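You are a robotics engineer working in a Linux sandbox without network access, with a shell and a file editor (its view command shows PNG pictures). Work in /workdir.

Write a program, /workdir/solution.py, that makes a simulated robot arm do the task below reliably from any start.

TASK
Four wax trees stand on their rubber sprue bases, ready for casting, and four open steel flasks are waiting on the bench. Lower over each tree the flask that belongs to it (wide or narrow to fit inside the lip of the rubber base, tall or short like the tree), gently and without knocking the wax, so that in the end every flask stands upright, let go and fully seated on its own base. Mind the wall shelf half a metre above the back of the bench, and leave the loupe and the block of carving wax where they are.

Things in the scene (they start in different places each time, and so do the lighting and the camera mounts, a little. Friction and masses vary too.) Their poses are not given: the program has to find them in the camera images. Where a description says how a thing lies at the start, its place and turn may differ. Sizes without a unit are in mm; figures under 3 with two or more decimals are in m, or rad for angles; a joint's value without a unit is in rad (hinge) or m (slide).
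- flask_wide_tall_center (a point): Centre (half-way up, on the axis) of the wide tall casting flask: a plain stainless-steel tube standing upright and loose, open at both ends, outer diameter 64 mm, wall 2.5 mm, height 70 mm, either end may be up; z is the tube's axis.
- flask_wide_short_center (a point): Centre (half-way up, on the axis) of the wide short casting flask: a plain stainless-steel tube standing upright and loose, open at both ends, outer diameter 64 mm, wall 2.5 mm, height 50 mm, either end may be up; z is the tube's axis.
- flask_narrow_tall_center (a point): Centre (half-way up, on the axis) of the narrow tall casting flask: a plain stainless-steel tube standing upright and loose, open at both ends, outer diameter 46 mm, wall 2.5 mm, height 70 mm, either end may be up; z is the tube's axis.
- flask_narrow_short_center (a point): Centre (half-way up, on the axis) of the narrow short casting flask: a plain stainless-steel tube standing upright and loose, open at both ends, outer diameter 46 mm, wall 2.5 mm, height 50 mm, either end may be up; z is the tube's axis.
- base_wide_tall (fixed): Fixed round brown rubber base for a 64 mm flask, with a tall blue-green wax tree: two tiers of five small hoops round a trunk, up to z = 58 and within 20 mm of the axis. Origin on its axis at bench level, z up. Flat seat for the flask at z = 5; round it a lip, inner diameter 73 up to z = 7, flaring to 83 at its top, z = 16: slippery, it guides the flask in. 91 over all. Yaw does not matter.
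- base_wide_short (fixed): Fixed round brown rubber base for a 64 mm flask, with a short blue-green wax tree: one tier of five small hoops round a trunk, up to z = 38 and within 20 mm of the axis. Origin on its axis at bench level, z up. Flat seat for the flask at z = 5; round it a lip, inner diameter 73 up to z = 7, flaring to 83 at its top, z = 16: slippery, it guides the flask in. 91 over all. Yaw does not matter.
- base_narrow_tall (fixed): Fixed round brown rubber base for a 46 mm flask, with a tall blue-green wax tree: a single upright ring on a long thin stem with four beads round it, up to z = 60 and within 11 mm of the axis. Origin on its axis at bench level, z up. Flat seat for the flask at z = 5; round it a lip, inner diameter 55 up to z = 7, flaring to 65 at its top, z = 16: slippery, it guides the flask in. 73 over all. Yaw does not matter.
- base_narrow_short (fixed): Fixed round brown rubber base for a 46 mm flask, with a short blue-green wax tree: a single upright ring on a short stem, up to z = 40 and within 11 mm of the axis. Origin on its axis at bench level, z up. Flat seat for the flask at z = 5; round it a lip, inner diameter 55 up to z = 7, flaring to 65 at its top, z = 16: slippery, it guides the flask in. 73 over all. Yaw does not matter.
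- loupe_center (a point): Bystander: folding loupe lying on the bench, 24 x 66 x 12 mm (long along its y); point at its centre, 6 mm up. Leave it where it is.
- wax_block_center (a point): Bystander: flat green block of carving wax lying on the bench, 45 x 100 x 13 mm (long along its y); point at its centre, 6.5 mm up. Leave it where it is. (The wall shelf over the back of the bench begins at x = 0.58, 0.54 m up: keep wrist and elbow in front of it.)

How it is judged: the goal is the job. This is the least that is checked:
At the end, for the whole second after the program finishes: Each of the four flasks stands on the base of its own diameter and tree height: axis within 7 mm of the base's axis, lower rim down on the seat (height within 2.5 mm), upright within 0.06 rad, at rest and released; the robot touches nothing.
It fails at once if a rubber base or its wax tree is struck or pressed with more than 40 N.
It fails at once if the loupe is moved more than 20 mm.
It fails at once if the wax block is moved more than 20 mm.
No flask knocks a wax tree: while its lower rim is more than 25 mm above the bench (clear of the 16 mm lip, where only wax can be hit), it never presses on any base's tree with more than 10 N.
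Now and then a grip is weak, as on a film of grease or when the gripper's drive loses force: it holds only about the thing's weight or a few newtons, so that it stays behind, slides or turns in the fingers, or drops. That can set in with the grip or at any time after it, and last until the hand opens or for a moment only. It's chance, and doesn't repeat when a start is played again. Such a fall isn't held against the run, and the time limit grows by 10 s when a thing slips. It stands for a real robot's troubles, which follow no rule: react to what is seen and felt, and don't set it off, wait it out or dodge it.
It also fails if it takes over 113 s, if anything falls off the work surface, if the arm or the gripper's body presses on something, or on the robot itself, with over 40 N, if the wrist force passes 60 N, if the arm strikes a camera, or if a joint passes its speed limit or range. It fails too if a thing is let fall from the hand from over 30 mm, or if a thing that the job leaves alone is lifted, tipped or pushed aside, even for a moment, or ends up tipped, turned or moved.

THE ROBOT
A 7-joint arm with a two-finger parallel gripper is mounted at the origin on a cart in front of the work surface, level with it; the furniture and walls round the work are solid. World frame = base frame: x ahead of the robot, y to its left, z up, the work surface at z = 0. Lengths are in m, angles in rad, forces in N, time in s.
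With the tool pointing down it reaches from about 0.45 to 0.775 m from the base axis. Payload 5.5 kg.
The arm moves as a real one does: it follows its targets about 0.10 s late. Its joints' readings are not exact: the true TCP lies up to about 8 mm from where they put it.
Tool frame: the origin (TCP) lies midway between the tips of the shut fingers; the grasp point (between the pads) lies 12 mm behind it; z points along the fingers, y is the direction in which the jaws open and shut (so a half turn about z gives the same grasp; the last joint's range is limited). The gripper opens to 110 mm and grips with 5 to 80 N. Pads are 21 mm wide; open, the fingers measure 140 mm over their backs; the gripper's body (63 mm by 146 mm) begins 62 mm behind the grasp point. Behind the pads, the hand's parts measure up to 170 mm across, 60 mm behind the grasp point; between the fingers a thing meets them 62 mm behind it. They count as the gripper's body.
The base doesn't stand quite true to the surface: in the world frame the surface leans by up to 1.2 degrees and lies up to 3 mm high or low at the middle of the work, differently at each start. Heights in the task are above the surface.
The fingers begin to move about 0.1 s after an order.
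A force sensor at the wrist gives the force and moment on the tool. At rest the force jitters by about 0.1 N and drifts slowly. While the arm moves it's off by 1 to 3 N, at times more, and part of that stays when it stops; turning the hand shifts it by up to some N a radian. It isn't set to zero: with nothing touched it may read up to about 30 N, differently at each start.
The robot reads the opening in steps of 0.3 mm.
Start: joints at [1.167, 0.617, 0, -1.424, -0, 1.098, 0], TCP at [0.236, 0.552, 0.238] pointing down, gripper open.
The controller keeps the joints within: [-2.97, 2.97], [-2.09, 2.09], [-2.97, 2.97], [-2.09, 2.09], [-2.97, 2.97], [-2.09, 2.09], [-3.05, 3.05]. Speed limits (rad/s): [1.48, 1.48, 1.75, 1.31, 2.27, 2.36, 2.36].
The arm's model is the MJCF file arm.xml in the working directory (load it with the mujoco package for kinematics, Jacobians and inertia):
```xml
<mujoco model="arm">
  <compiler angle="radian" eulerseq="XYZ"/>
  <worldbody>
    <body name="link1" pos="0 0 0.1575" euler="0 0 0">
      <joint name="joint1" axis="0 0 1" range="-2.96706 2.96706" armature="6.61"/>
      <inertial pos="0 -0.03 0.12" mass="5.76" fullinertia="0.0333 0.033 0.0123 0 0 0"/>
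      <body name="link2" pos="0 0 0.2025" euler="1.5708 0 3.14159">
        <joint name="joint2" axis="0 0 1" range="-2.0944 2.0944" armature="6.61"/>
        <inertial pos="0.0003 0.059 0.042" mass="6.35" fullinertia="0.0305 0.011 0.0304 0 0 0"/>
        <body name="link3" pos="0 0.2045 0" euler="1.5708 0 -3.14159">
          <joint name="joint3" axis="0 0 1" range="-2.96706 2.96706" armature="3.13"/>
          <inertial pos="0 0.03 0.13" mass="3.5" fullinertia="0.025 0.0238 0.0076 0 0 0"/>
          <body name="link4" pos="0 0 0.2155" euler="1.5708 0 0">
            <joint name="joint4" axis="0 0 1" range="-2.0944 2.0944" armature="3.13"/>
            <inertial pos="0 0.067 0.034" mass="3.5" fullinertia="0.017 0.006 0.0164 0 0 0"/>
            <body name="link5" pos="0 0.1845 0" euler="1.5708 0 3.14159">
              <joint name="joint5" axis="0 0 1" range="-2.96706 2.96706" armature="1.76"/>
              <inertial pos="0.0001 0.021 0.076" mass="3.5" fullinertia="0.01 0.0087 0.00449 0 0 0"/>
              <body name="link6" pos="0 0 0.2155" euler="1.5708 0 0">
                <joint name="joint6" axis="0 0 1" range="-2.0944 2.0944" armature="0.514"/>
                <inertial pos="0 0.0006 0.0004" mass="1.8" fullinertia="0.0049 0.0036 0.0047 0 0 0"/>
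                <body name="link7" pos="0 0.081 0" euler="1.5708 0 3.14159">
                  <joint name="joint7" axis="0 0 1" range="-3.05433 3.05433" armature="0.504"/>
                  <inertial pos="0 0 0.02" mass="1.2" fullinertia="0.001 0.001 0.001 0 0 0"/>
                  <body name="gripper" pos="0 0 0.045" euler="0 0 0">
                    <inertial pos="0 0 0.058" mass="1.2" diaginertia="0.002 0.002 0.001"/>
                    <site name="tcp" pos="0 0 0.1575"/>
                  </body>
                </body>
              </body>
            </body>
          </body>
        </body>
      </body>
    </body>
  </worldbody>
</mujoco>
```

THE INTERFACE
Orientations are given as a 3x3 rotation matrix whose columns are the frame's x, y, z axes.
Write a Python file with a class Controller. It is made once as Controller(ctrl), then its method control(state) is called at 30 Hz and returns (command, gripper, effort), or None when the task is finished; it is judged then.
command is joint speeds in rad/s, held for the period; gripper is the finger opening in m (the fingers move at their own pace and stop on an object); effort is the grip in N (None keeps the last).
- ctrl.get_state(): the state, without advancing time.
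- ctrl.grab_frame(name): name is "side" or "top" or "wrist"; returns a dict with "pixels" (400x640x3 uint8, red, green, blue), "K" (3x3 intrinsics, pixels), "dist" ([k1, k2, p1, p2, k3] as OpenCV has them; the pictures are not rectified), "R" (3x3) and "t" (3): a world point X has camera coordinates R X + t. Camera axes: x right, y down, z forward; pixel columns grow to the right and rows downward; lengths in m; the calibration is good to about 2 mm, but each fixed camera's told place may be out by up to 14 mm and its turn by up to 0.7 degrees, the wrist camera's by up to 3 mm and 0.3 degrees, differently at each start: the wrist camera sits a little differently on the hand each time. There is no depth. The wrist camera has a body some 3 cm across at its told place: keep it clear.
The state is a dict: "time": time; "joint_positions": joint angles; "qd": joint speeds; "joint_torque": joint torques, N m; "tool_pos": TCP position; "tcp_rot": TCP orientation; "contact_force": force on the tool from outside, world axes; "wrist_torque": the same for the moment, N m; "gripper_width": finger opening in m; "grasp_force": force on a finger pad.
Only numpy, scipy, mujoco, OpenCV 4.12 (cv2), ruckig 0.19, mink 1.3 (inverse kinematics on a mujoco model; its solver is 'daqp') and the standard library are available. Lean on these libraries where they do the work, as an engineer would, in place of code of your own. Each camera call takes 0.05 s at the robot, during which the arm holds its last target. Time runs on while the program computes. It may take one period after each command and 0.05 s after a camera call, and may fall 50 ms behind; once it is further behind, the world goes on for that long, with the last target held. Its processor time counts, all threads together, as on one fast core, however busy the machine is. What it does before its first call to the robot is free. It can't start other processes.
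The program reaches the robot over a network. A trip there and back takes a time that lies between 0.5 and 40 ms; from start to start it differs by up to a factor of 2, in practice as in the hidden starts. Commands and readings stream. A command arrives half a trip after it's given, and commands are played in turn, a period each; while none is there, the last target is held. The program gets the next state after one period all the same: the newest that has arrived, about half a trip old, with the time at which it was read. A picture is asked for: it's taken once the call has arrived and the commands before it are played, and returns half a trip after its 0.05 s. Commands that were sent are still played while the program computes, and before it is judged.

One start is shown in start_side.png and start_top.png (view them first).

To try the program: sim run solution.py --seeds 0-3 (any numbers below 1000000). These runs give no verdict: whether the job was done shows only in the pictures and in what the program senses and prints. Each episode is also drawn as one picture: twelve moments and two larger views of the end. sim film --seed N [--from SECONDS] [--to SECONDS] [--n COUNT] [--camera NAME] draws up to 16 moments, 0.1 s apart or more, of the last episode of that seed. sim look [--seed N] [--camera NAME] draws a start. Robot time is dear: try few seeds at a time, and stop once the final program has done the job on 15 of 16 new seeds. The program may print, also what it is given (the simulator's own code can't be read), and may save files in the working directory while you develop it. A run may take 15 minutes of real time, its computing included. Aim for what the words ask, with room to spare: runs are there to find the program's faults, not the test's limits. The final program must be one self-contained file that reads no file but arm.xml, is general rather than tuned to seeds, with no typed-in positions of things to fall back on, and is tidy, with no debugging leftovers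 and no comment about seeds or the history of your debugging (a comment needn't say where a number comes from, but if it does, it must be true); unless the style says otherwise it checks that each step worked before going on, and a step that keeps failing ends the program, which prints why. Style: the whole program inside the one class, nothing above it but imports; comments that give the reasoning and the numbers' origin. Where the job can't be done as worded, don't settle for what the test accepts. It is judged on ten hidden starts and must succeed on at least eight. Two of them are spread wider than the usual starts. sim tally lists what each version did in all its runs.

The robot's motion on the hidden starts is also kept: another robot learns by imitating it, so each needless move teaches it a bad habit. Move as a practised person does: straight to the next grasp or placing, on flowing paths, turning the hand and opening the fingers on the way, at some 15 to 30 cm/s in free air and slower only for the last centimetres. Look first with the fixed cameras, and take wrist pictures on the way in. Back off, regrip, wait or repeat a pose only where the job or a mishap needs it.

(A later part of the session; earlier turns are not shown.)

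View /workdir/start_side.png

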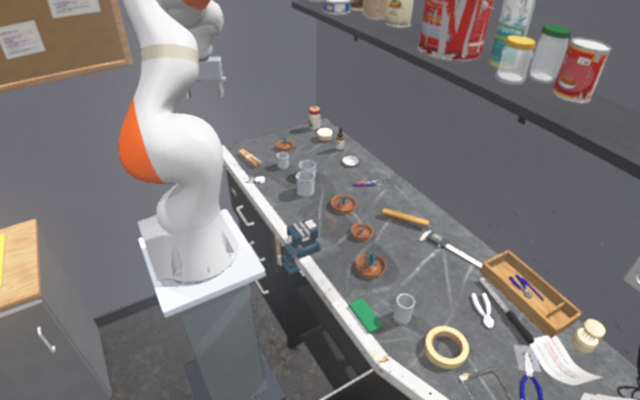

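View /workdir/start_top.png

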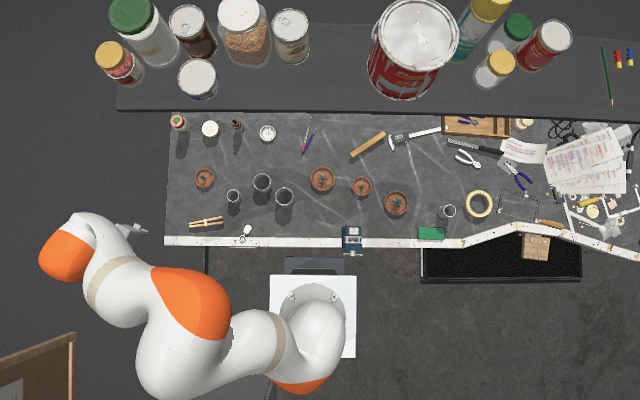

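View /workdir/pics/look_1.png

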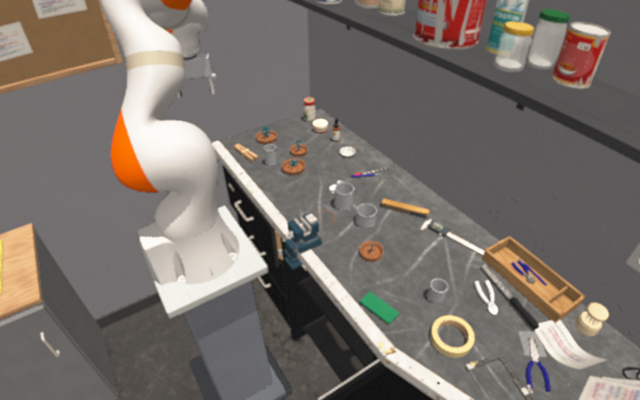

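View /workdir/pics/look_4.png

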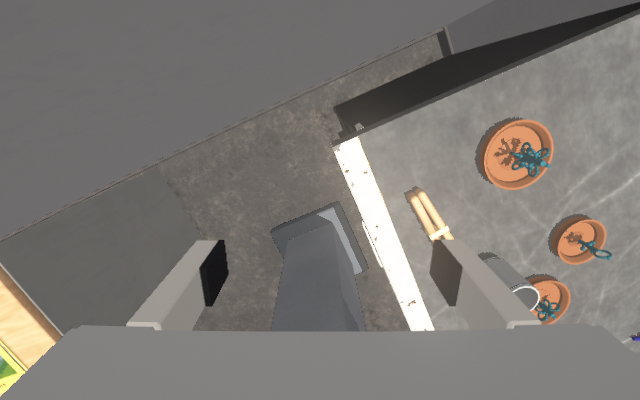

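```bash
cd /workdir; mkdir -p dev data; cat > dev/grab.py <<'E'
import numpy as np, pickle, time, os
class Controller:
    def __init__(s, ctrl):
        s.c=ctrl
        st=ctrl.get_state()
        fr={n:ctrl.grab_frame(n) for n in ('top','side','wrist')}
        k=len([f for f in os.listdir('data') if f.startswith('start')])
        pickle.dump((st,fr),open('data/start%d_%d.pkl'%(k,os.getpid()),'wb'))
        np.set_printoptions(precision=4,suppress=True)
        print(k,st)
        for n,f in fr.items(): print(n,{a:b for a,b in f.items() if a!='pixels'}, -np.array(f['R']).T@f['t'])
    def control(s,st): return None
E
sim run dev/grab.py --seeds 0-1; ls data
```

```text
seed 0: ran (1.55 s)
  peaks (forces smoothed over 0.04 s; joint_speed as a share of its limit): {'wrist_N': 0.03, 'joint_speed': 0.0}
  printed:
    1 {'time': 0.0, 'joint_positions': array([ 1.167 ,  0.6173,  0.0001, -1.4244, -0.    ,  1.0982,  0.0001]), 'qd': array([-0.001 , -0.0002, -0.0011,  0.    ,  0.0005,  0.0021,  0.0001]), 'joint_torque': array([ -0.3472, -60.5853,  -0.5838,  24.398 ,  -0.6446,   0.0763,
             0.0396]), 'tool_pos': array([0.2358, 0.5518, 0.2375]), 'tcp_rot': array([[-0.3929, -0.9196,  0.0006],
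           [-0.9196,  0.3929,  0.0016],
           [-0.0017,  0.    , -1.    ]]), 'contact_force': array([  5.1277,  10.0058, -16.7693]), 'wrist_torque': array([ 0.4471, -0.0562,  0.1004]), 'grasp_force': 0.0, 'gripper_width': 0.110528}
    top {'K': array([[369.5732,   0.    , 320.0723],
           [  0.    , 369.5732, 197.8149],
           [  0.    ,   0.    ,   1.    ]]), 'dist': array([-0.0835,  0.    ,  0.    ,  0.    ,  0.    ]), 'R': array([[-0.003 , -0.9999, -0.0101],
           [-0.9967,  0.0038, -0.0809],
           [ 0.0809,  0.0098, -0.9967]]), 't': array([0.0009, 0.4432, 1.3387])} [ 0.3334 -0.0139  1.37  ]
    side {'K': array([[400.1753,   0.    , 320.7449],
           [  0.    , 400.1753, 198.3587],
           [  0.    ,   0.    ,   1.    ]]), 'dist': array([-0.0849,  0.    ,  0.    ,  0.    ,  0.    ]), 'R': array([[ 0.8309, -0.5555, -0.0322],
           [-0.3653, -0.5009, -0.7847],
           [ 0.4198,  0.6637, -0.6191]]), 't': array([-0.3572,  0.1783,  1.1866])} [-0.1362 -0.8967  0.863 ]
    wrist {'K': array([[292.2125,   0.    , 320.5832],
           [  0.    , 292.2125, 191.4945],
           [  0.    ,   0.    ,   1.    ]]), 'dist': array([-0.0375,  0.    ,  0.    ,  0.    ,  0.    ]), 'R': array([[ 0.9201, -0.3917,  0.0005],
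           [-0.3724, -0.8744,  0.311 ],
           [-0.1214, -0.2863, -0.9504]]), 't': array([0.005 , 0.5299, 0.5677])} [0.2616 0.6279 0.3747]
seed 1: ran (1.53 s)
  peaks (forces smoothed over 0.04 s; joint_speed as a share of its limit): {'wrist_N': 0.02, 'joint_speed': 0.0}
  printed:
    0 {'time': 0.0, 'joint_positions': array([ 1.167 ,  0.6173,  0.    , -1.4244,  0.    ,  1.0983, -0.    ]), 'qd': array([-0.0009, -0.0002,  0.0011,  0.0006,  0.0006,  0.001 ,  0.0004]), 'joint_torque': array([ -0.9463, -59.9409,  -0.8464,  24.7342,  -0.6426,   0.0328,
             0.039 ]), 'tool_pos': array([0.2357, 0.5518, 0.2375]), 'tcp_rot': array([[-0.3929, -0.9196,  0.0006],
           [-0.9196,  0.3929,  0.0014],
           [-0.0015,  0.    , -1.    ]]), 'contact_force': array([ 1.5316, -9.4316, -4.3213]), 'wrist_torque': array([ 0.0138, -0.0661,  0.1252]), 'grasp_force': 0.0, 'gripper_width': 0.110528}
    top {'K': array([[369.5732,   0.    , 320.0723],
           [  0.    , 369.5732, 197.8149],
           [  0.    ,   0.    ,   1.    ]]), 'dist': array([-0.0835,  0.    ,  0.    ,  0.    ,  0.    ]), 'R': array([[-0.019 , -0.9998,  0.0017],
           [-0.999 ,  0.0189, -0.0409],
           [ 0.0409, -0.0024, -0.9992]]), 't': array([-0.0005,  0.4006,  1.3425])} [ 0.3453 -0.0048  1.3578]
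    side {'K': array([[400.1753,   0.    , 320.7449],
           [  0.    , 400.1753, 198.3587],
           [  0.    ,   0.    ,   1.    ]]), 'dist': array([-0.0849,  0.    ,  0.    ,  0.    ,  0.    ]), 'R': array([[ 0.8369, -0.5468, -0.0233],
           [-0.3762, -0.5437, -0.7502],
           [ 0.3975,  0.6367, -0.6608]]), 't': array([-0.3743,  0.1594,  1.1999])} [-0.1038 -0.8819  0.9037]
    wrist {'K': array([[292.2125,   0.    , 320.5832],
           [  0.    , 292.2125, 191.4945],
           [  0.    ,   0.    ,   1.    ]]), 'dist': array([-0.0375,  0.    ,  0.    ,  0.    ,  0.    ]), 'R': array([[ 0.9201, -0.3917,  0.0005],
           [-0.3724, -0.8744,  0.311 ],
           [-0.1214, -0.2863, -0.9504]]), 't': array([0.005 , 0.5299, 0.5677])} [0.2616 0.6279 0.3747]
2 run
start0_952.pkl
start1_950.pkl
```

```bash
cd /workdir; cat > dev/v.py <<'E'
import pickle,glob,cv2,numpy as np
np.set_printoptions(precision=4,suppress=True)
ims=[]
for f in sorted(glob.glob('data/start*')):
    st,fr=pickle.load(open(f,'rb'))
    w=fr['wrist'];C=-w['R'].T@w['t']
    print(st['tcp_rot'].T@(C-st['tool_pos']), st['tcp_rot'].T@w['R'].T)
    a=cv2.resize(fr['top']['pixels'][110:260,160:500],None,fx=4,fy=4,interpolation=cv2.INTER_CUBIC)
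    ims.append(a)
cv2.imwrite('pics/a.png',np.vstack(ims)[...,::-1])
ims=[]
for f in sorted(glob.glob('data/start*')):
    st,fr=pickle.load(open(f,'rb'))
    ims.append(cv2.resize(fr['side']['pixels'][100:360,220:500],None,fx=3,fy=3,interpolation=cv2.INTER_CUBIC))
cv2.imwrite('pics/b.png',np.hstack(ims)[...,::-1])
E
python dev/v.py; ls pics
```

View /workdir/pics/a.png

View /workdir/pics/b.png

```text
[-0.0804  0.0061 -0.1371] [[-0.0013  0.9499  0.3124]
 [-1.     -0.0011 -0.0009]
 [-0.0005 -0.3124  0.9499]]
[-0.0804  0.0061 -0.1371] [[-0.0013  0.9499  0.3126]
 [-1.     -0.0011 -0.0009]
 [-0.0005 -0.3126  0.9499]]
a.png
b.png
look_1.png
look_2.png
look_3.png
look_4.png
```

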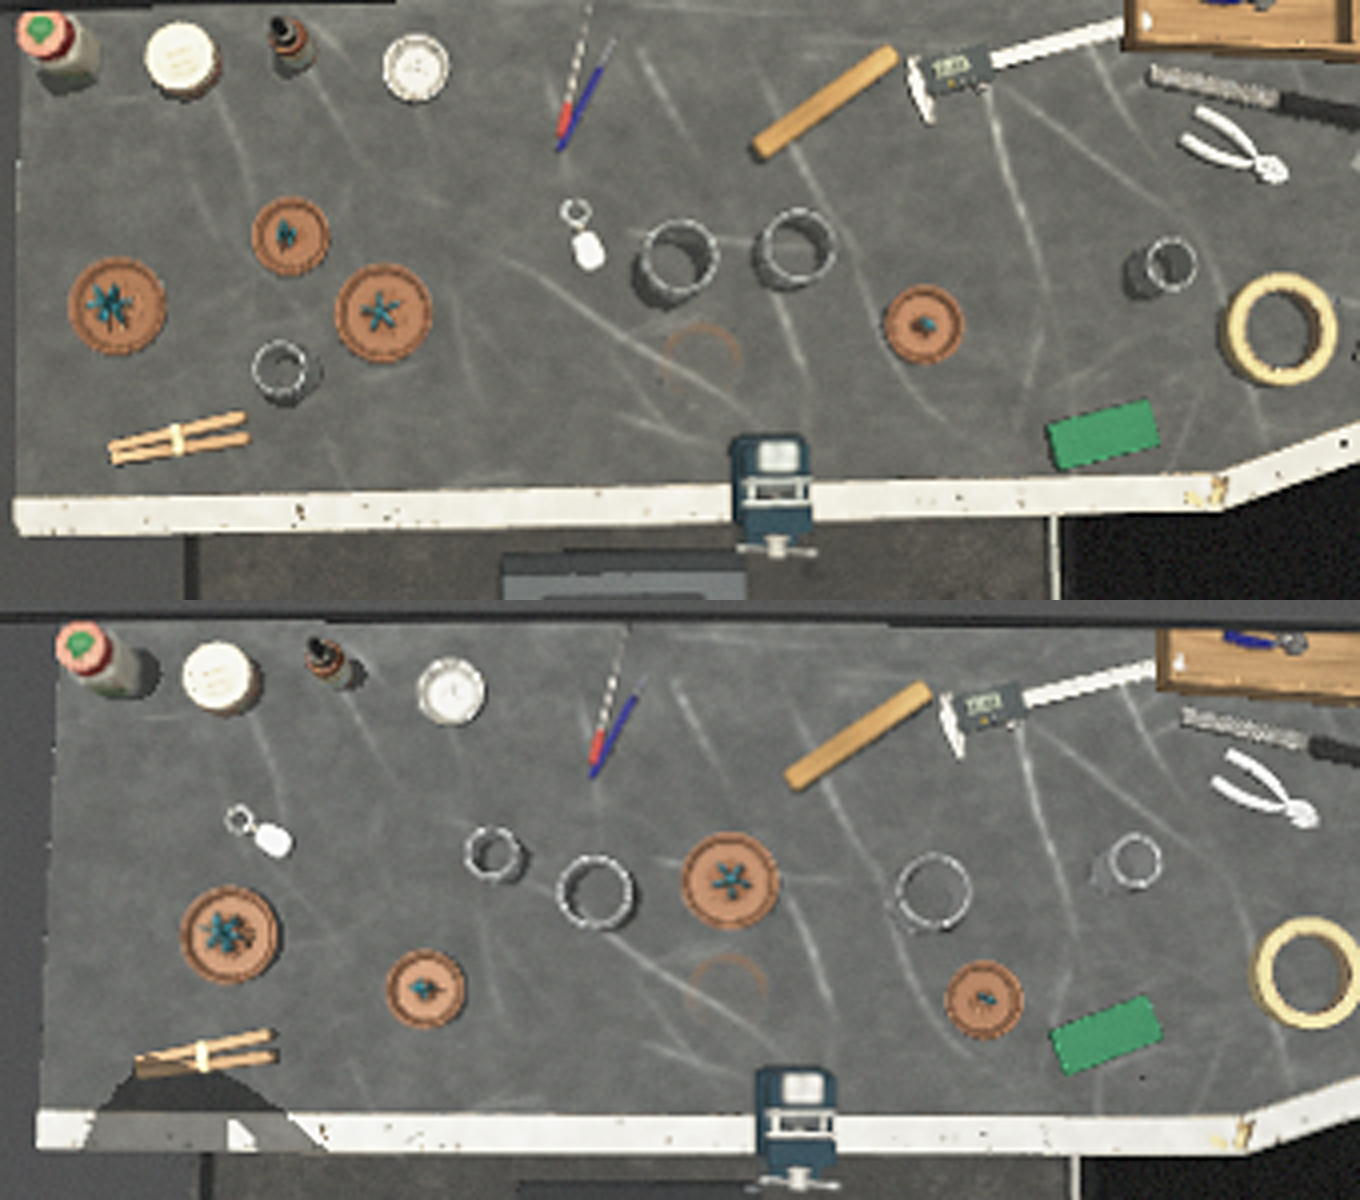

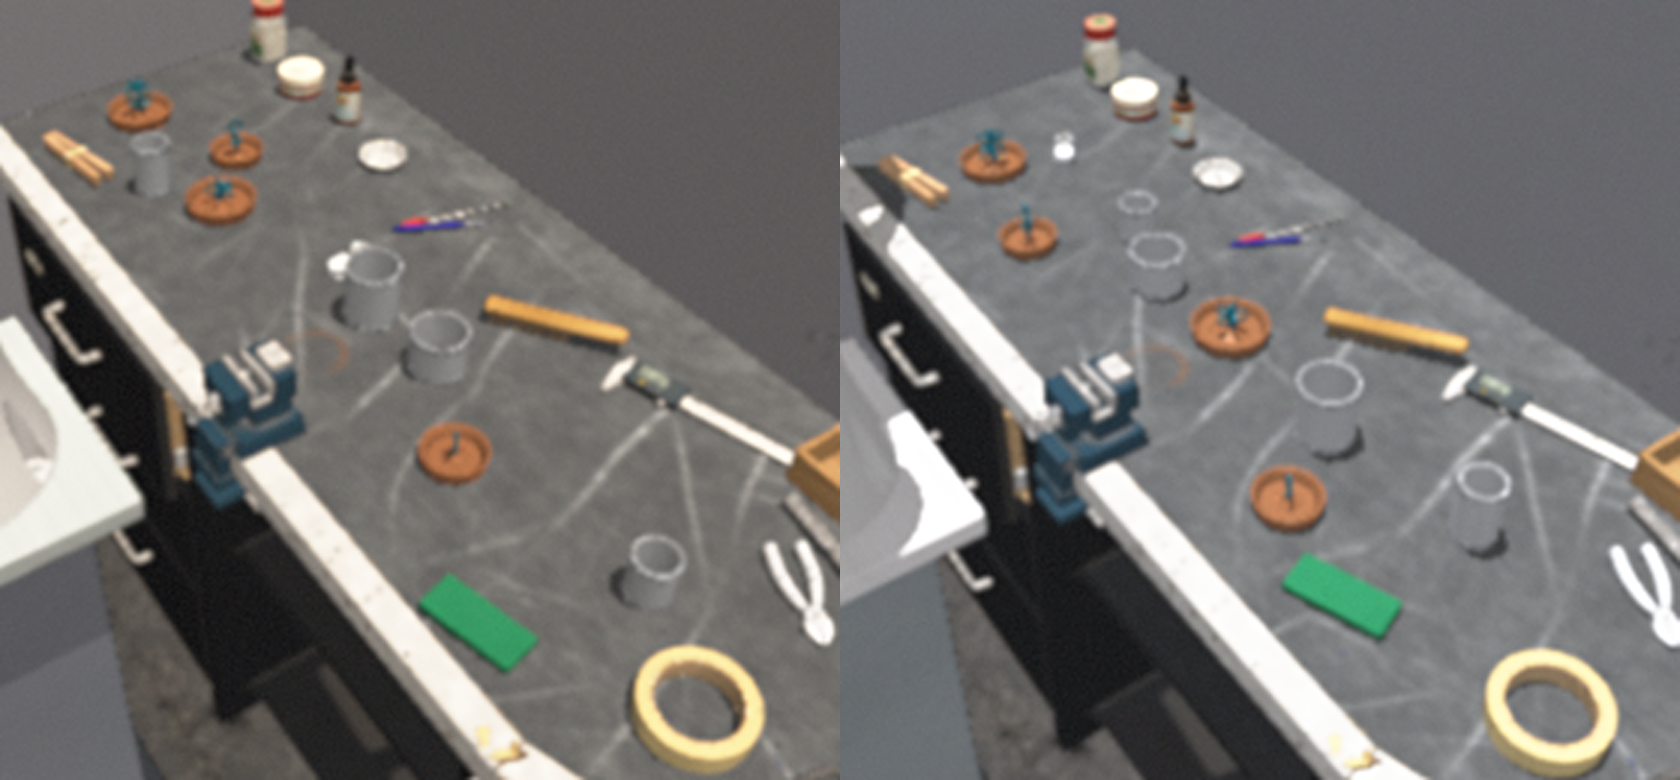

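```bash
cd /workdir; rm data/*; cat > dev/grab.py <<'E'
import numpy as np, pickle, time, os
class Controller:
    def __init__(s, ctrl):
        st=ctrl.get_state()
        fr={n:ctrl.grab_frame(n) for n in ('top','side','wrist')}
        name='data/start_%d.pkl'%(int(abs(fr['top']['t'][1])*1e7)%1000000)
        pickle.dump((st,fr),open(name,'wb'))
        print(name)
    def control(s,st): return None
E
sim run dev/grab.py --seeds 0-13 > dev/out.txt; python - <<'E'
import re,os
t=open('/workdir/dev/out.txt').read()
for s,n in re.findall(r'seed (\d+):.*?(data/start_\d+.pkl)',t,re.S):
    os.rename('/workdir/'+n,'/workdir/data/s%03d.pkl'%int(s))
E
ls data; tail -5 dev/out.txt
cat > dev/v.py <<'E'
import pickle,glob,cv2,numpy as np
ims=[]
for f in sorted(glob.glob('data/s0*')):
    st,fr=pickle.load(open(f,'rb'))
    c=fr['top']
    xs=np.arange(0.78,0.28,-0.002);ys=np.arange(0.65,-0.65,-0.002)
    X,Y=np.meshgrid(xs,ys,indexing='ij')
    P=np.stack([X,Y,0*X+0.02],-1).reshape(-1,3)
    uv=cv2.projectPoints(P,cv2.Rodrigues(c['R'])[0],c['t'],c['K'],c['dist'])[0].reshape(*X.shape,2).astype('f4')
    im=cv2.remap(c['pixels'],uv,None,cv2.INTER_CUBIC)
    for x in (0.4,0.5,0.6,0.7):
        for y in np.arange(-0.6,0.61,0.1): cv2.circle(im,(int((0.65-y)/0.002),int((0.78-x)/0.002)),1,(255,255,0),-1)
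    cv2.putText(im,f[6:9],(5,240),0,0.6,(255,255,0),2)
    ims.append(im)
cv2.imwrite('pics/a.png',np.vstack([np.hstack(ims[i:i+2]) for i in range(0,14,2)])[...,::-1])
E
python dev/v.py; python -c "
import os
for g in ('egl','osmesa'):
    print(g, os.system('MUJOCO_GL=%s python -c \"import mujoco; m=mujoco.MjModel.from_xml_path(\\\"arm.xml\\\"); mujoco.Renderer(m)\" 2>&1 | tail -1'%g))"
```

View /workdir/pics/a.png

```text
s000.pkl
s001.pkl
s002.pkl
s003.pkl
s004.pkl
s005.pkl
s006.pkl
s007.pkl
s008.pkl
s009.pkl
s010.pkl
s011.pkl
s012.pkl
s013.pkl
seed 13: ran (1.57 s)
  peaks (forces smoothed over 0.04 s; joint_speed as a share of its limit): {'wrist_N': 0.02, 'joint_speed': 0.0}
  printed:
    data/start_240539.pkl
14 run
AttributeError: 'NoneType' object has no attribute 'eglQueryString'
AttributeError: 'NoneType' object has no attribute 'glGetError'
egl 0
osmesa 0
```

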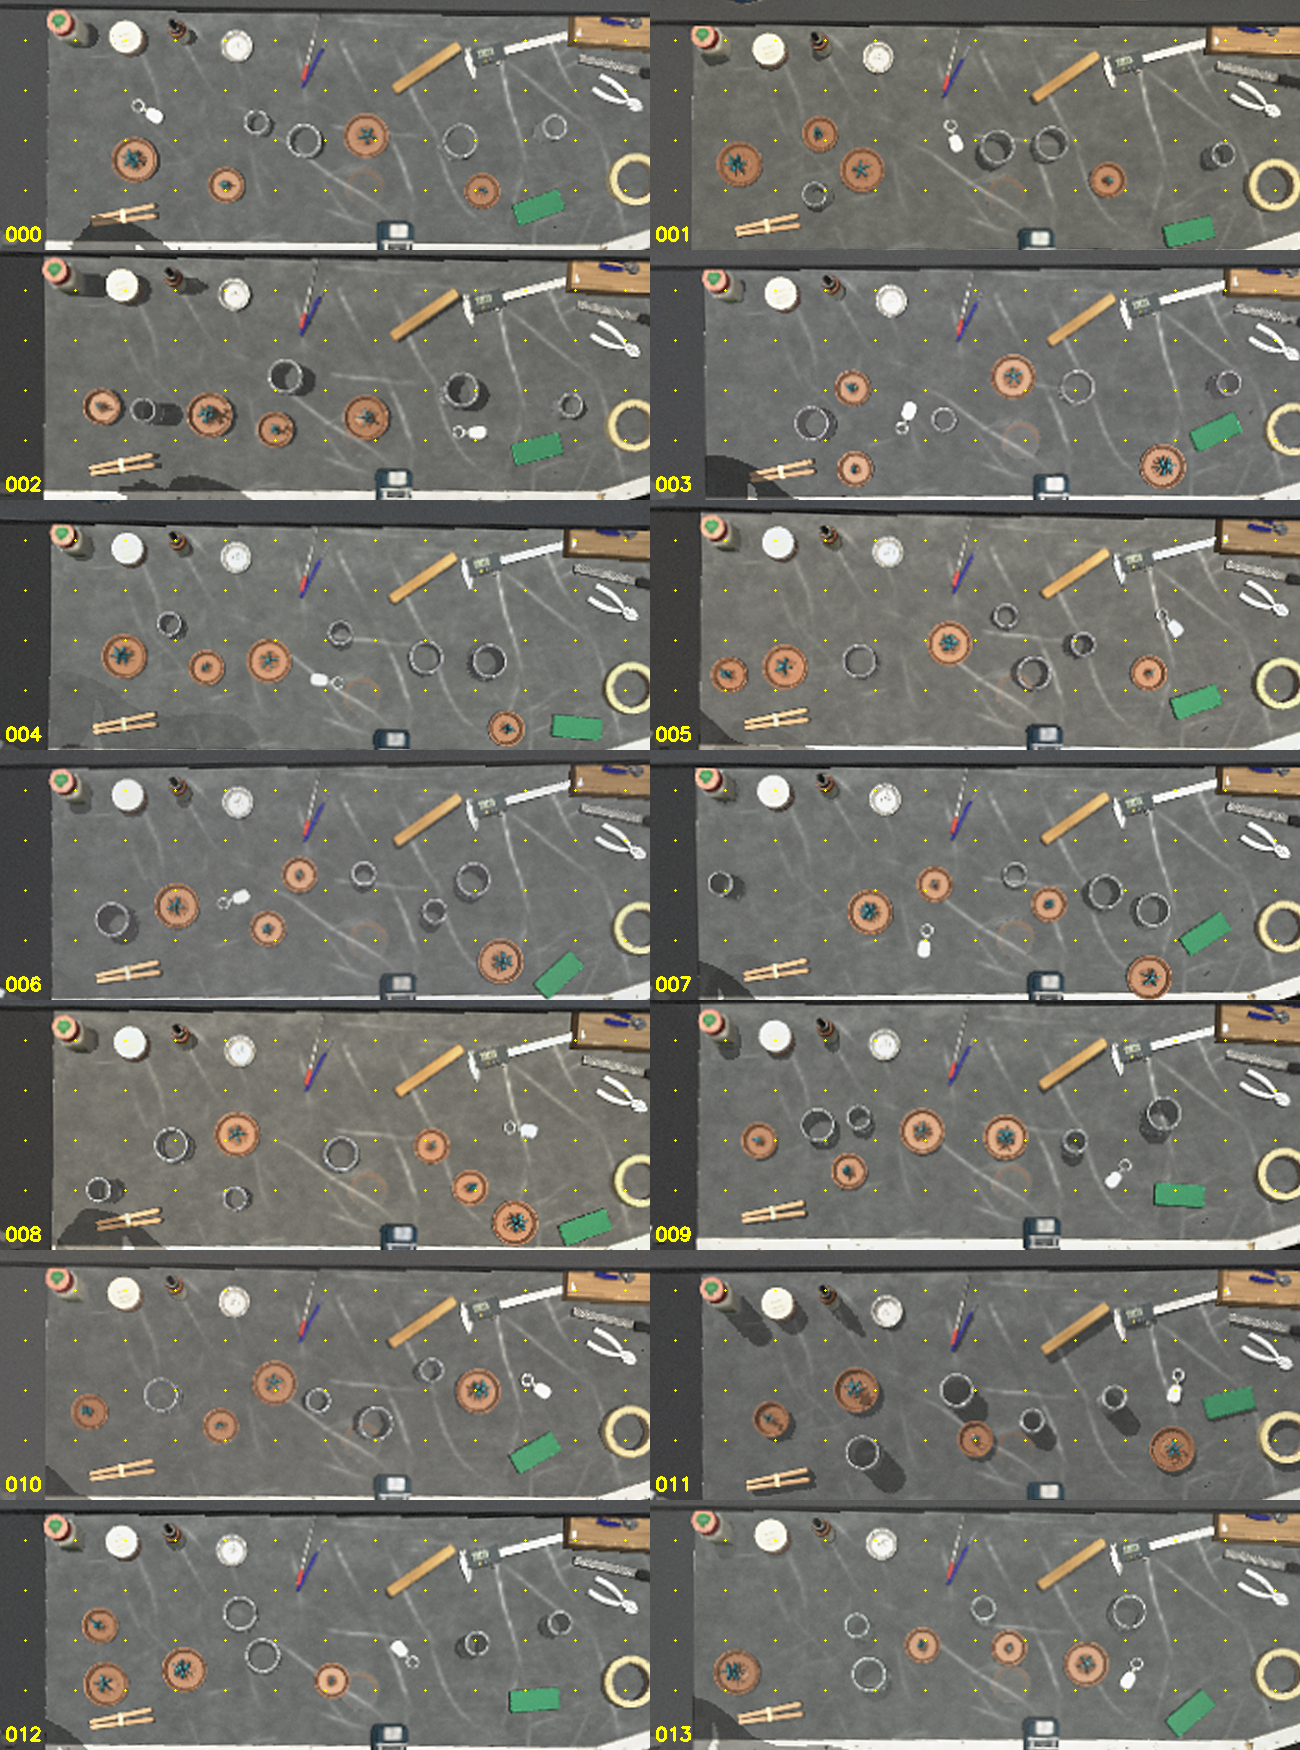

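```bash
cd /workdir; cat > dev/col.py <<'E'
import pickle,glob,cv2,numpy as np
rows=[]
for s in (0,3,10,11):
    st,fr=pickle.load(open('data/s%03d.pkl'%s,'rb'))
    out=[]
    for im in (fr['top']['pixels'][110:260,160:500], fr['side']['pixels'][110:340,220:480]):
        f=im.astype('f4');r,g,b=f[...,0],f[...,1],f[...,2]
        br=np.clip((r-g)/(r+g+b+20)*1500,0,255); te=np.clip((np.minimum(g,b)-r)/(r+g+b+20)*1500,0,255)
        o=np.hstack([im,np.dstack([br,te,te]).astype('u1')])
        out.append(cv2.copyMakeBorder(o,0,230-o.shape[0],0,0,0))
    rows.append(np.hstack(out))
cv2.imwrite('pics/a.png',cv2.resize(np.vstack(rows),None,fx=1.6,fy=1.6,interpolation=cv2.INTER_CUBIC)[...,::-1])
ims=[pickle.load(open('data/s%03d.pkl'%s,'rb'))[1]['wrist']['pixels'][60:340,400:] for s in (1,2,3,6,8,9)]
cv2.imwrite('pics/b.png',cv2.resize(np.vstack([np.hstack(ims[:3]),np.hstack(ims[3:])]),None,fx=2.5,fy=2.5,interpolation=cv2.INTER_CUBIC)[...,::-1])
E
python dev/col.py
```

View /workdir/pics/a.png

View /workdir/pics/b.png

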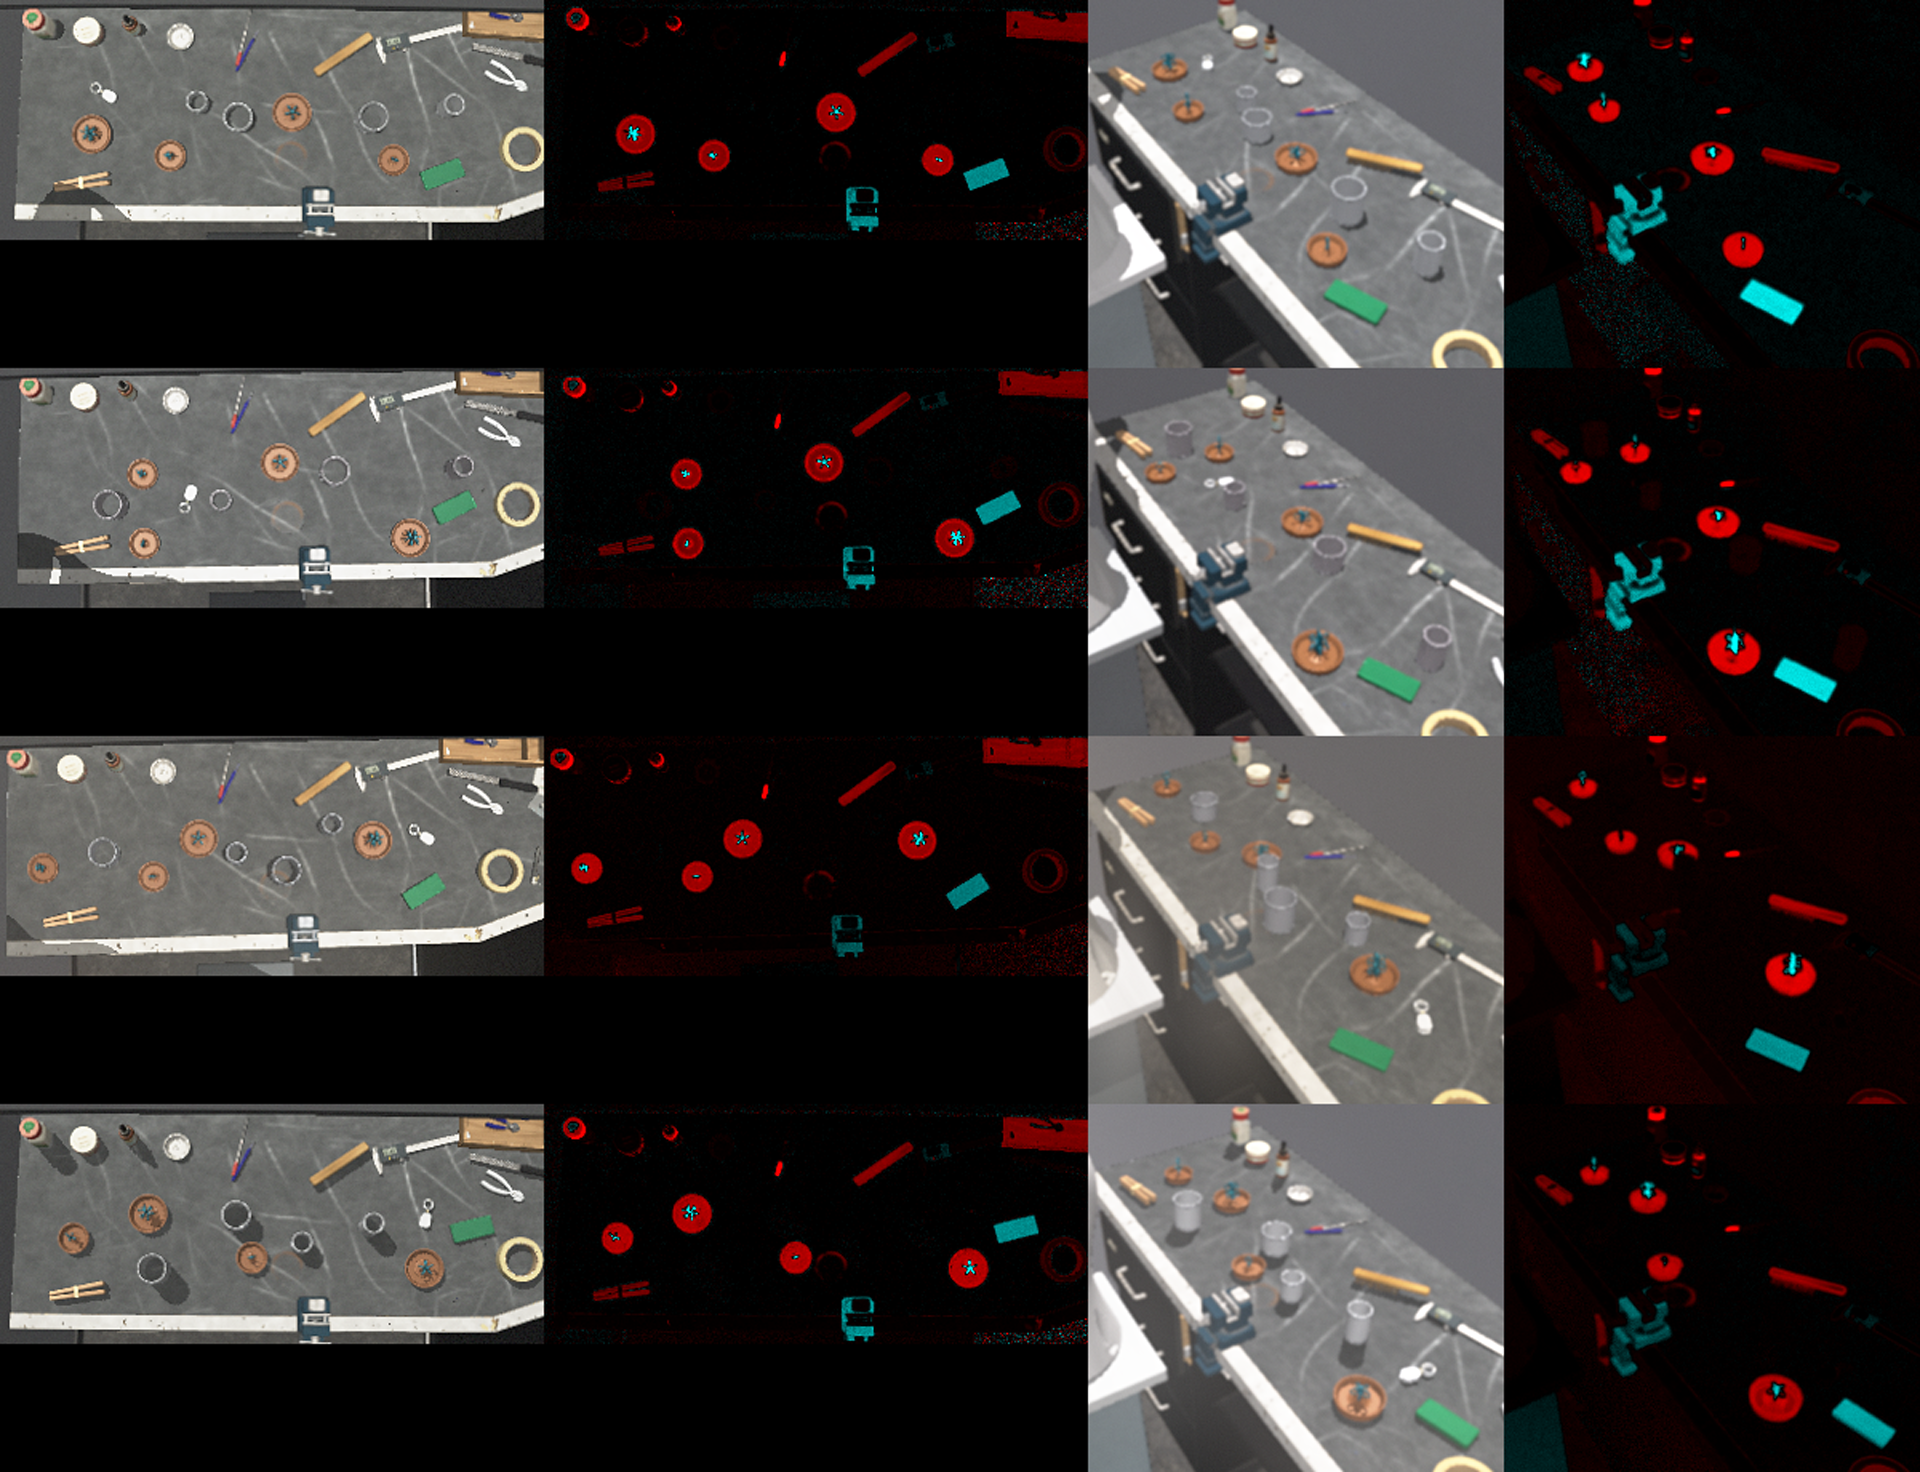

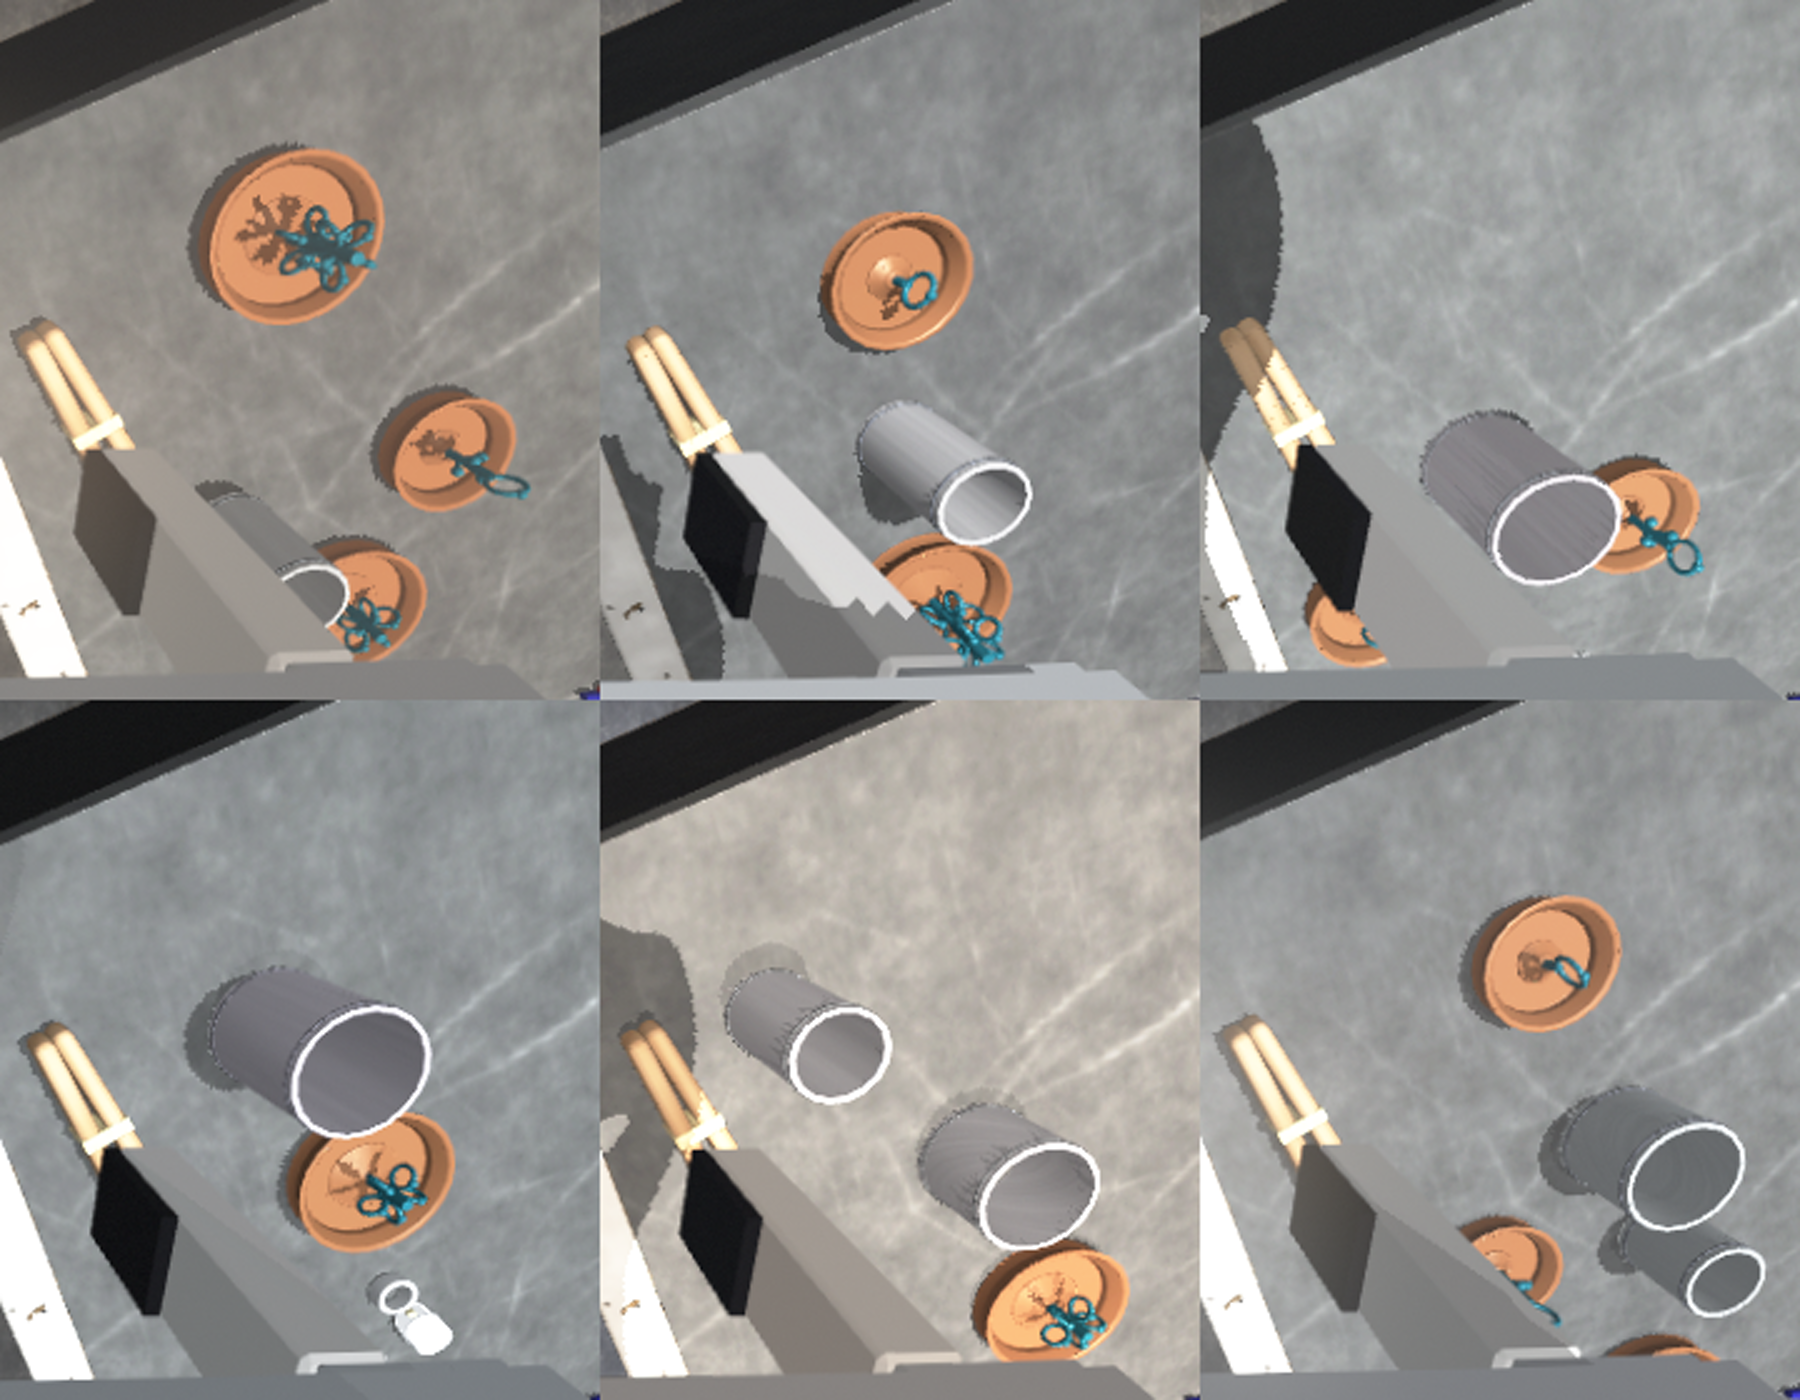

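```bash
cd /workdir; cat > dev/per.py <<'E'
from types import SimpleNamespace
import cv2, numpy as np
from scipy.optimize import approx_fprime, least_squares
from scipy.spatial.transform import Rotation

class P:
    RADIUS=(0.032,0.023); WALL=0.0025; LIP_OUT=0.0135; LIP_Z=0.016
    @staticmethod
    def _view(frame):
        rgb=frame['pixels'].astype(np.float32)
        r,g,b=cv2.split(rgb)
        total=r+g+b+20
        R,t=np.array(frame['R']),np.array(frame['t'])
        return SimpleNamespace(K=np.array(frame['K']),dist=np.array(frame['dist']),R=R,C=-R.T@t,
            grey=total/3,brown=(r-g)/total,teal=((g+b)/2-r)/total,rgb=rgb)
    @staticmethod
    def _pixels(view,pts):
        c=(pts-view.C)@view.R.T
        n=c[...,:2]/np.maximum(c[...,2:],1e-3)
        r2=np.minimum((n*n).sum(-1,keepdims=True),4)
        return (n*(1+view.dist[0]*r2)*view.K.diagonal()[:2]+view.K[:2,2]).astype(np.float32)
    def _sample(s,view,img,pts):
        return cv2.remap(img,s._pixels(view,pts),None,cv2.INTER_LINEAR,borderMode=cv2.BORDER_REPLICATE)
    @staticmethod
    def _grid(c,hx,hy,step):
        nx,ny=int(hx/step),int(hy/step)
        i,j=np.mgrid[-nx:nx+1,-ny:ny+1]
        return np.asarray(c)+step*np.stack([i,j,0*i],-1)
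    def _ring_scores(s,view,c,hx,hy,step,radius,base,gap):
        pad=int(np.ceil((radius+gap)/step))+1
        g=s._grid(c,hx+pad*step,hy+pad*step,step)
        img=s._sample(view,view.brown if base else view.grey,g)
        img=np.clip(img,0.03,0.11)/0.08 if base else np.log(img)
        H,W=img.shape[0]-2*pad,img.shape[1]-2*pad
        def at(r,a):
            i,j=pad+round(r*np.cos(a)/step),pad+round(r*np.sin(a)/step)
            return img[i:i+H,j:j+W]
        tot=0
        A=np.arange(32)*np.pi/16
        for a in A:
            if base: tot=tot+np.minimum(at(radius-gap,a),at(0.7*radius,a))-at(radius+gap,a)
            else: tot=tot+np.clip((at(radius,a)-np.maximum(at(radius-gap,a),at(radius+gap,a)))/0.15,-1,1)
        return g[pad:-pad,pad:-pad],tot/len(A)
if __name__=='__main__':
    import pickle,glob,time
    p=P();np.set_printoptions(precision=3,suppress=True)
    for f in sorted(glob.glob('data/s0*')):
        st,fr=pickle.load(open(f,'rb'));v=p._view(fr['top']);t=time.time()
        print(f)
        for base in (1,0):
            for R in p.RADIUS:
                g,sc=p._ring_scores(v,[0.5,0,0.016 if base else 0.06],0.27,0.68,0.002,R+p.LIP_OUT if base else R-p.WALL/2,base,0.004 if base else 0.006)
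                sc=cv2.GaussianBlur(sc,(3,3),0.6)
                o=[]
                for k in range(4):
                    i=np.unravel_index(sc.argmax(),sc.shape);o.append('%.2f(%.2f,%.2f)'%(sc[i],*g[i][:2]))
                    sc[np.linalg.norm(g-g[i],axis=-1)<0.04]=-1
                print('  ',base,R,*o)
        print(time.time()-t)
E
python dev/per.py
```

```text
data/s000.pkl
   1 0.032 0.85(0.51,-0.08) 0.77(0.46,0.38) 0.29(0.39,-0.32) 0.24(0.40,0.21)
   1 0.023 0.91(0.40,-0.32) 0.78(0.41,0.20) 0.30(0.73,0.54) 0.29(0.52,-0.08)
   0 0.032 0.88(0.50,0.04) 0.84(0.50,-0.26) 0.24(0.46,0.37) 0.07(0.55,-0.29)
   0 0.023 0.87(0.52,-0.45) 0.80(0.53,0.13) 0.15(0.49,0.03) 0.13(0.54,-0.03)
0.2032926082611084
data/s001.pkl
   1 0.032 0.95(0.45,0.47) 0.95(0.44,0.23) 0.30(0.52,0.30) 0.30(0.41,-0.28)
   1 0.023 0.96(0.51,0.31) 0.95(0.42,-0.27) 0.36(0.45,0.48) 0.36(0.45,0.23)
   0 0.032 0.91(0.48,-0.04) 0.79(0.49,-0.15) 0.14(0.62,-0.29) 0.11(0.44,0.29)
   0 0.023 0.89(0.39,0.31) 0.83(0.47,-0.48) 0.16(0.53,-0.01) 0.15(0.69,0.51)
0.19016289710998535
data/s002.pkl
   1 0.032 0.94(0.45,-0.08) 0.84(0.45,0.23) 0.29(0.43,0.09) 0.24(0.48,0.44)
   1 0.023 0.89(0.42,0.10) 0.76(0.47,0.45) 0.33(0.45,-0.08) 0.32(0.75,0.53)
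   0 0.032 0.92(0.52,0.08) 0.82(0.50,-0.26) 0.11(0.27,-0.16) 0.09(0.45,0.22)
   0 0.023 0.84(0.46,0.35) 0.77(0.47,-0.48) 0.20(0.46,0.43) 0.15(0.72,-0.56)
0.1927196979522705
data/s003.pkl
   1 0.032 0.77(0.35,-0.38) 0.63(0.53,-0.08) 0.24(0.50,0.26) 0.20(0.35,0.25)
   1 0.023 0.78(0.51,0.25) 0.75(0.34,0.24) 0.28(0.73,0.52) 0.27(0.35,-0.39)
   0 0.032 0.88(0.43,0.32) 0.83(0.50,-0.20) 0.12(0.64,-0.32) 0.08(0.26,-0.13)
   0 0.023 0.85(0.51,-0.49) 0.84(0.44,0.06) 0.13(0.70,0.49) 0.13(0.41,-0.37)
0.18830561637878418
data/s004.pkl
   1 0.032 0.93(0.47,0.40) 0.87(0.46,0.11) 0.30(0.31,-0.35) 0.28(0.44,0.25)
   1 0.023 0.94(0.32,-0.36) 0.91(0.45,0.24) 0.37(0.47,0.41) 0.33(0.47,0.12)
   0 0.032 0.93(0.46,-0.32) 0.76(0.46,-0.20) 0.10(0.35,0.42) 0.09(0.66,-0.06)
   0 0.023 0.86(0.53,0.30) 0.72(0.51,-0.03) 0.20(0.46,-0.19) 0.14(0.35,-0.41)
0.18615055084228516
data/s005.pkl
   1 0.032 0.95(0.45,0.38) 0.84(0.49,0.05) 0.32(0.42,0.50) 0.28(0.43,-0.34)
   1 0.023 0.96(0.43,0.49) 0.93(0.43,-0.35) 0.37(0.45,0.39) 0.30(0.50,0.05)
   0 0.032 0.80(0.46,0.23) 0.67(0.43,-0.12) 0.12(0.53,-0.05) 0.07(0.37,0.44)
   0 0.023 0.85(0.49,-0.21) 0.67(0.54,-0.06) 0.15(0.45,0.22) 0.13(0.70,-0.56)
0.18657588958740234
data/s006.pkl
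   1 0.032 0.80(0.47,0.30) 0.79(0.36,-0.35) 0.22(0.42,0.11) 0.22(0.54,0.06)
   1 0.023 0.72(0.53,0.05) 0.71(0.42,0.12) 0.28(0.48,0.30) 0.25(0.36,-0.36)
   0 0.032 0.88(0.44,0.41) 0.87(0.52,-0.29) 0.09(0.36,-0.34) 0.09(0.35,-0.56)
   0 0.023 0.80(0.46,-0.21) 0.78(0.53,-0.08) 0.14(0.71,-0.57) 0.10(0.45,0.42)
0.18073320388793945
data/s007.pkl
   1 0.032 0.86(0.33,-0.35) 0.82(0.46,0.21) 0.26(0.50,0.09) 0.26(0.48,-0.14)
   1 0.023 0.86(0.47,-0.15) 0.85(0.51,0.08) 0.33(0.33,-0.36) 0.30(0.46,0.22)
   0 0.032 0.87(0.49,-0.25) 0.86(0.46,-0.35) 0.11(0.51,0.51) 0.11(0.64,-0.31)
   0 0.023 0.83(0.51,0.50) 0.52(0.53,-0.08) 0.12(0.36,-0.55) 0.12(0.33,0.64)
0.18824005126953125
data/s008.pkl
   1 0.032 0.96(0.33,-0.38) 0.90(0.51,0.18) 0.31(0.41,-0.30) 0.30(0.48,-0.20)
   1 0.023 0.95(0.41,-0.29) 0.93(0.49,-0.21) 0.35(0.34,-0.39) 0.32(0.51,0.19)
   0 0.032 0.87(0.49,0.30) 0.86(0.47,-0.03) 0.12(0.33,-0.37) 0.08(0.38,-0.48)
   0 0.023 0.87(0.40,0.44) 0.72(0.38,0.18) 0.14(0.71,-0.61) 0.13(0.35,-0.56)
0.19686198234558105
data/s009.pkl
   1 0.032 0.71(0.51,-0.06) 0.70(0.52,0.11) 0.30(0.51,0.43) 0.28(0.43,0.26)
   1 0.023 0.92(0.50,0.43) 0.86(0.44,0.25) 0.27(0.75,0.53) 0.25(0.53,0.11)
   0 0.032 0.81(0.53,0.31) 0.81(0.55,-0.37) 0.15(0.30,-0.65) 0.11(0.38,0.37)
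   0 0.023 0.81(0.54,0.23) 0.81(0.49,-0.20) 0.14(0.27,-0.67) 0.12(0.73,-0.53)
0.19140243530273438
data/s010.pkl
   1 0.032 0.84(0.52,0.10) 0.83(0.50,-0.31) 0.31(0.45,0.48) 0.27(0.44,0.22)
   1 0.023 0.93(0.46,0.47) 0.85(0.43,0.21) 0.33(0.51,0.11) 0.33(0.73,0.53)
   0 0.032 0.85(0.49,0.32) 0.80(0.43,-0.10) 0.10(0.47,0.01) 0.09(0.26,-0.12)
   0 0.023 0.88(0.48,0.01) 0.79(0.53,-0.21) 0.16(0.64,-0.47) 0.16(0.30,0.44)
0.19482827186584473
data/s011.pkl
   1 0.032 0.95(0.38,-0.39) 0.91(0.50,0.24) 0.31(0.43,0.42) 0.30(0.40,0.01)
   1 0.023 0.93(0.40,0.00) 0.92(0.44,0.41) 0.37(0.38,-0.40) 0.35(0.50,0.25)
   0 0.032 0.93(0.37,0.22) 0.92(0.49,0.04) 0.09(0.33,-0.55) 0.08(0.36,-0.47)
   0 0.023 0.90(0.48,-0.27) 0.85(0.44,-0.11) 0.19(0.48,0.22) 0.16(0.43,0.39)
0.1933727264404297
data/s012.pkl
   1 0.032 0.90(0.41,0.44) 0.83(0.44,0.28) 0.30(0.52,0.46) 0.19(0.43,-0.01)
   1 0.023 0.89(0.53,0.45) 0.72(0.42,-0.01) 0.36(0.42,0.45) 0.32(0.44,0.29)
   0 0.032 0.90(0.47,0.12) 0.86(0.55,0.17) 0.09(0.63,-0.30) 0.09(0.45,-0.17)
   0 0.023 0.85(0.53,-0.46) 0.84(0.49,-0.30) 0.18(0.45,0.12) 0.16(0.71,-0.56)
0.19115352630615234
data/s013.pkl
   1 0.032 0.84(0.44,0.48) 0.63(0.45,-0.22) 0.21(0.50,0.12) 0.19(0.48,-0.06)
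   1 0.023 0.68(0.49,0.11) 0.64(0.49,-0.07) 0.29(0.75,0.54) 0.27(0.44,0.49)
   0 0.032 0.94(0.43,0.21) 0.88(0.55,-0.30) 0.17(0.43,0.46) 0.11(0.27,-0.12)
   0 0.023 0.90(0.52,0.23) 0.86(0.56,-0.02) 0.11(0.27,-0.11) 0.10(0.31,-0.13)
0.1931593418121338
```

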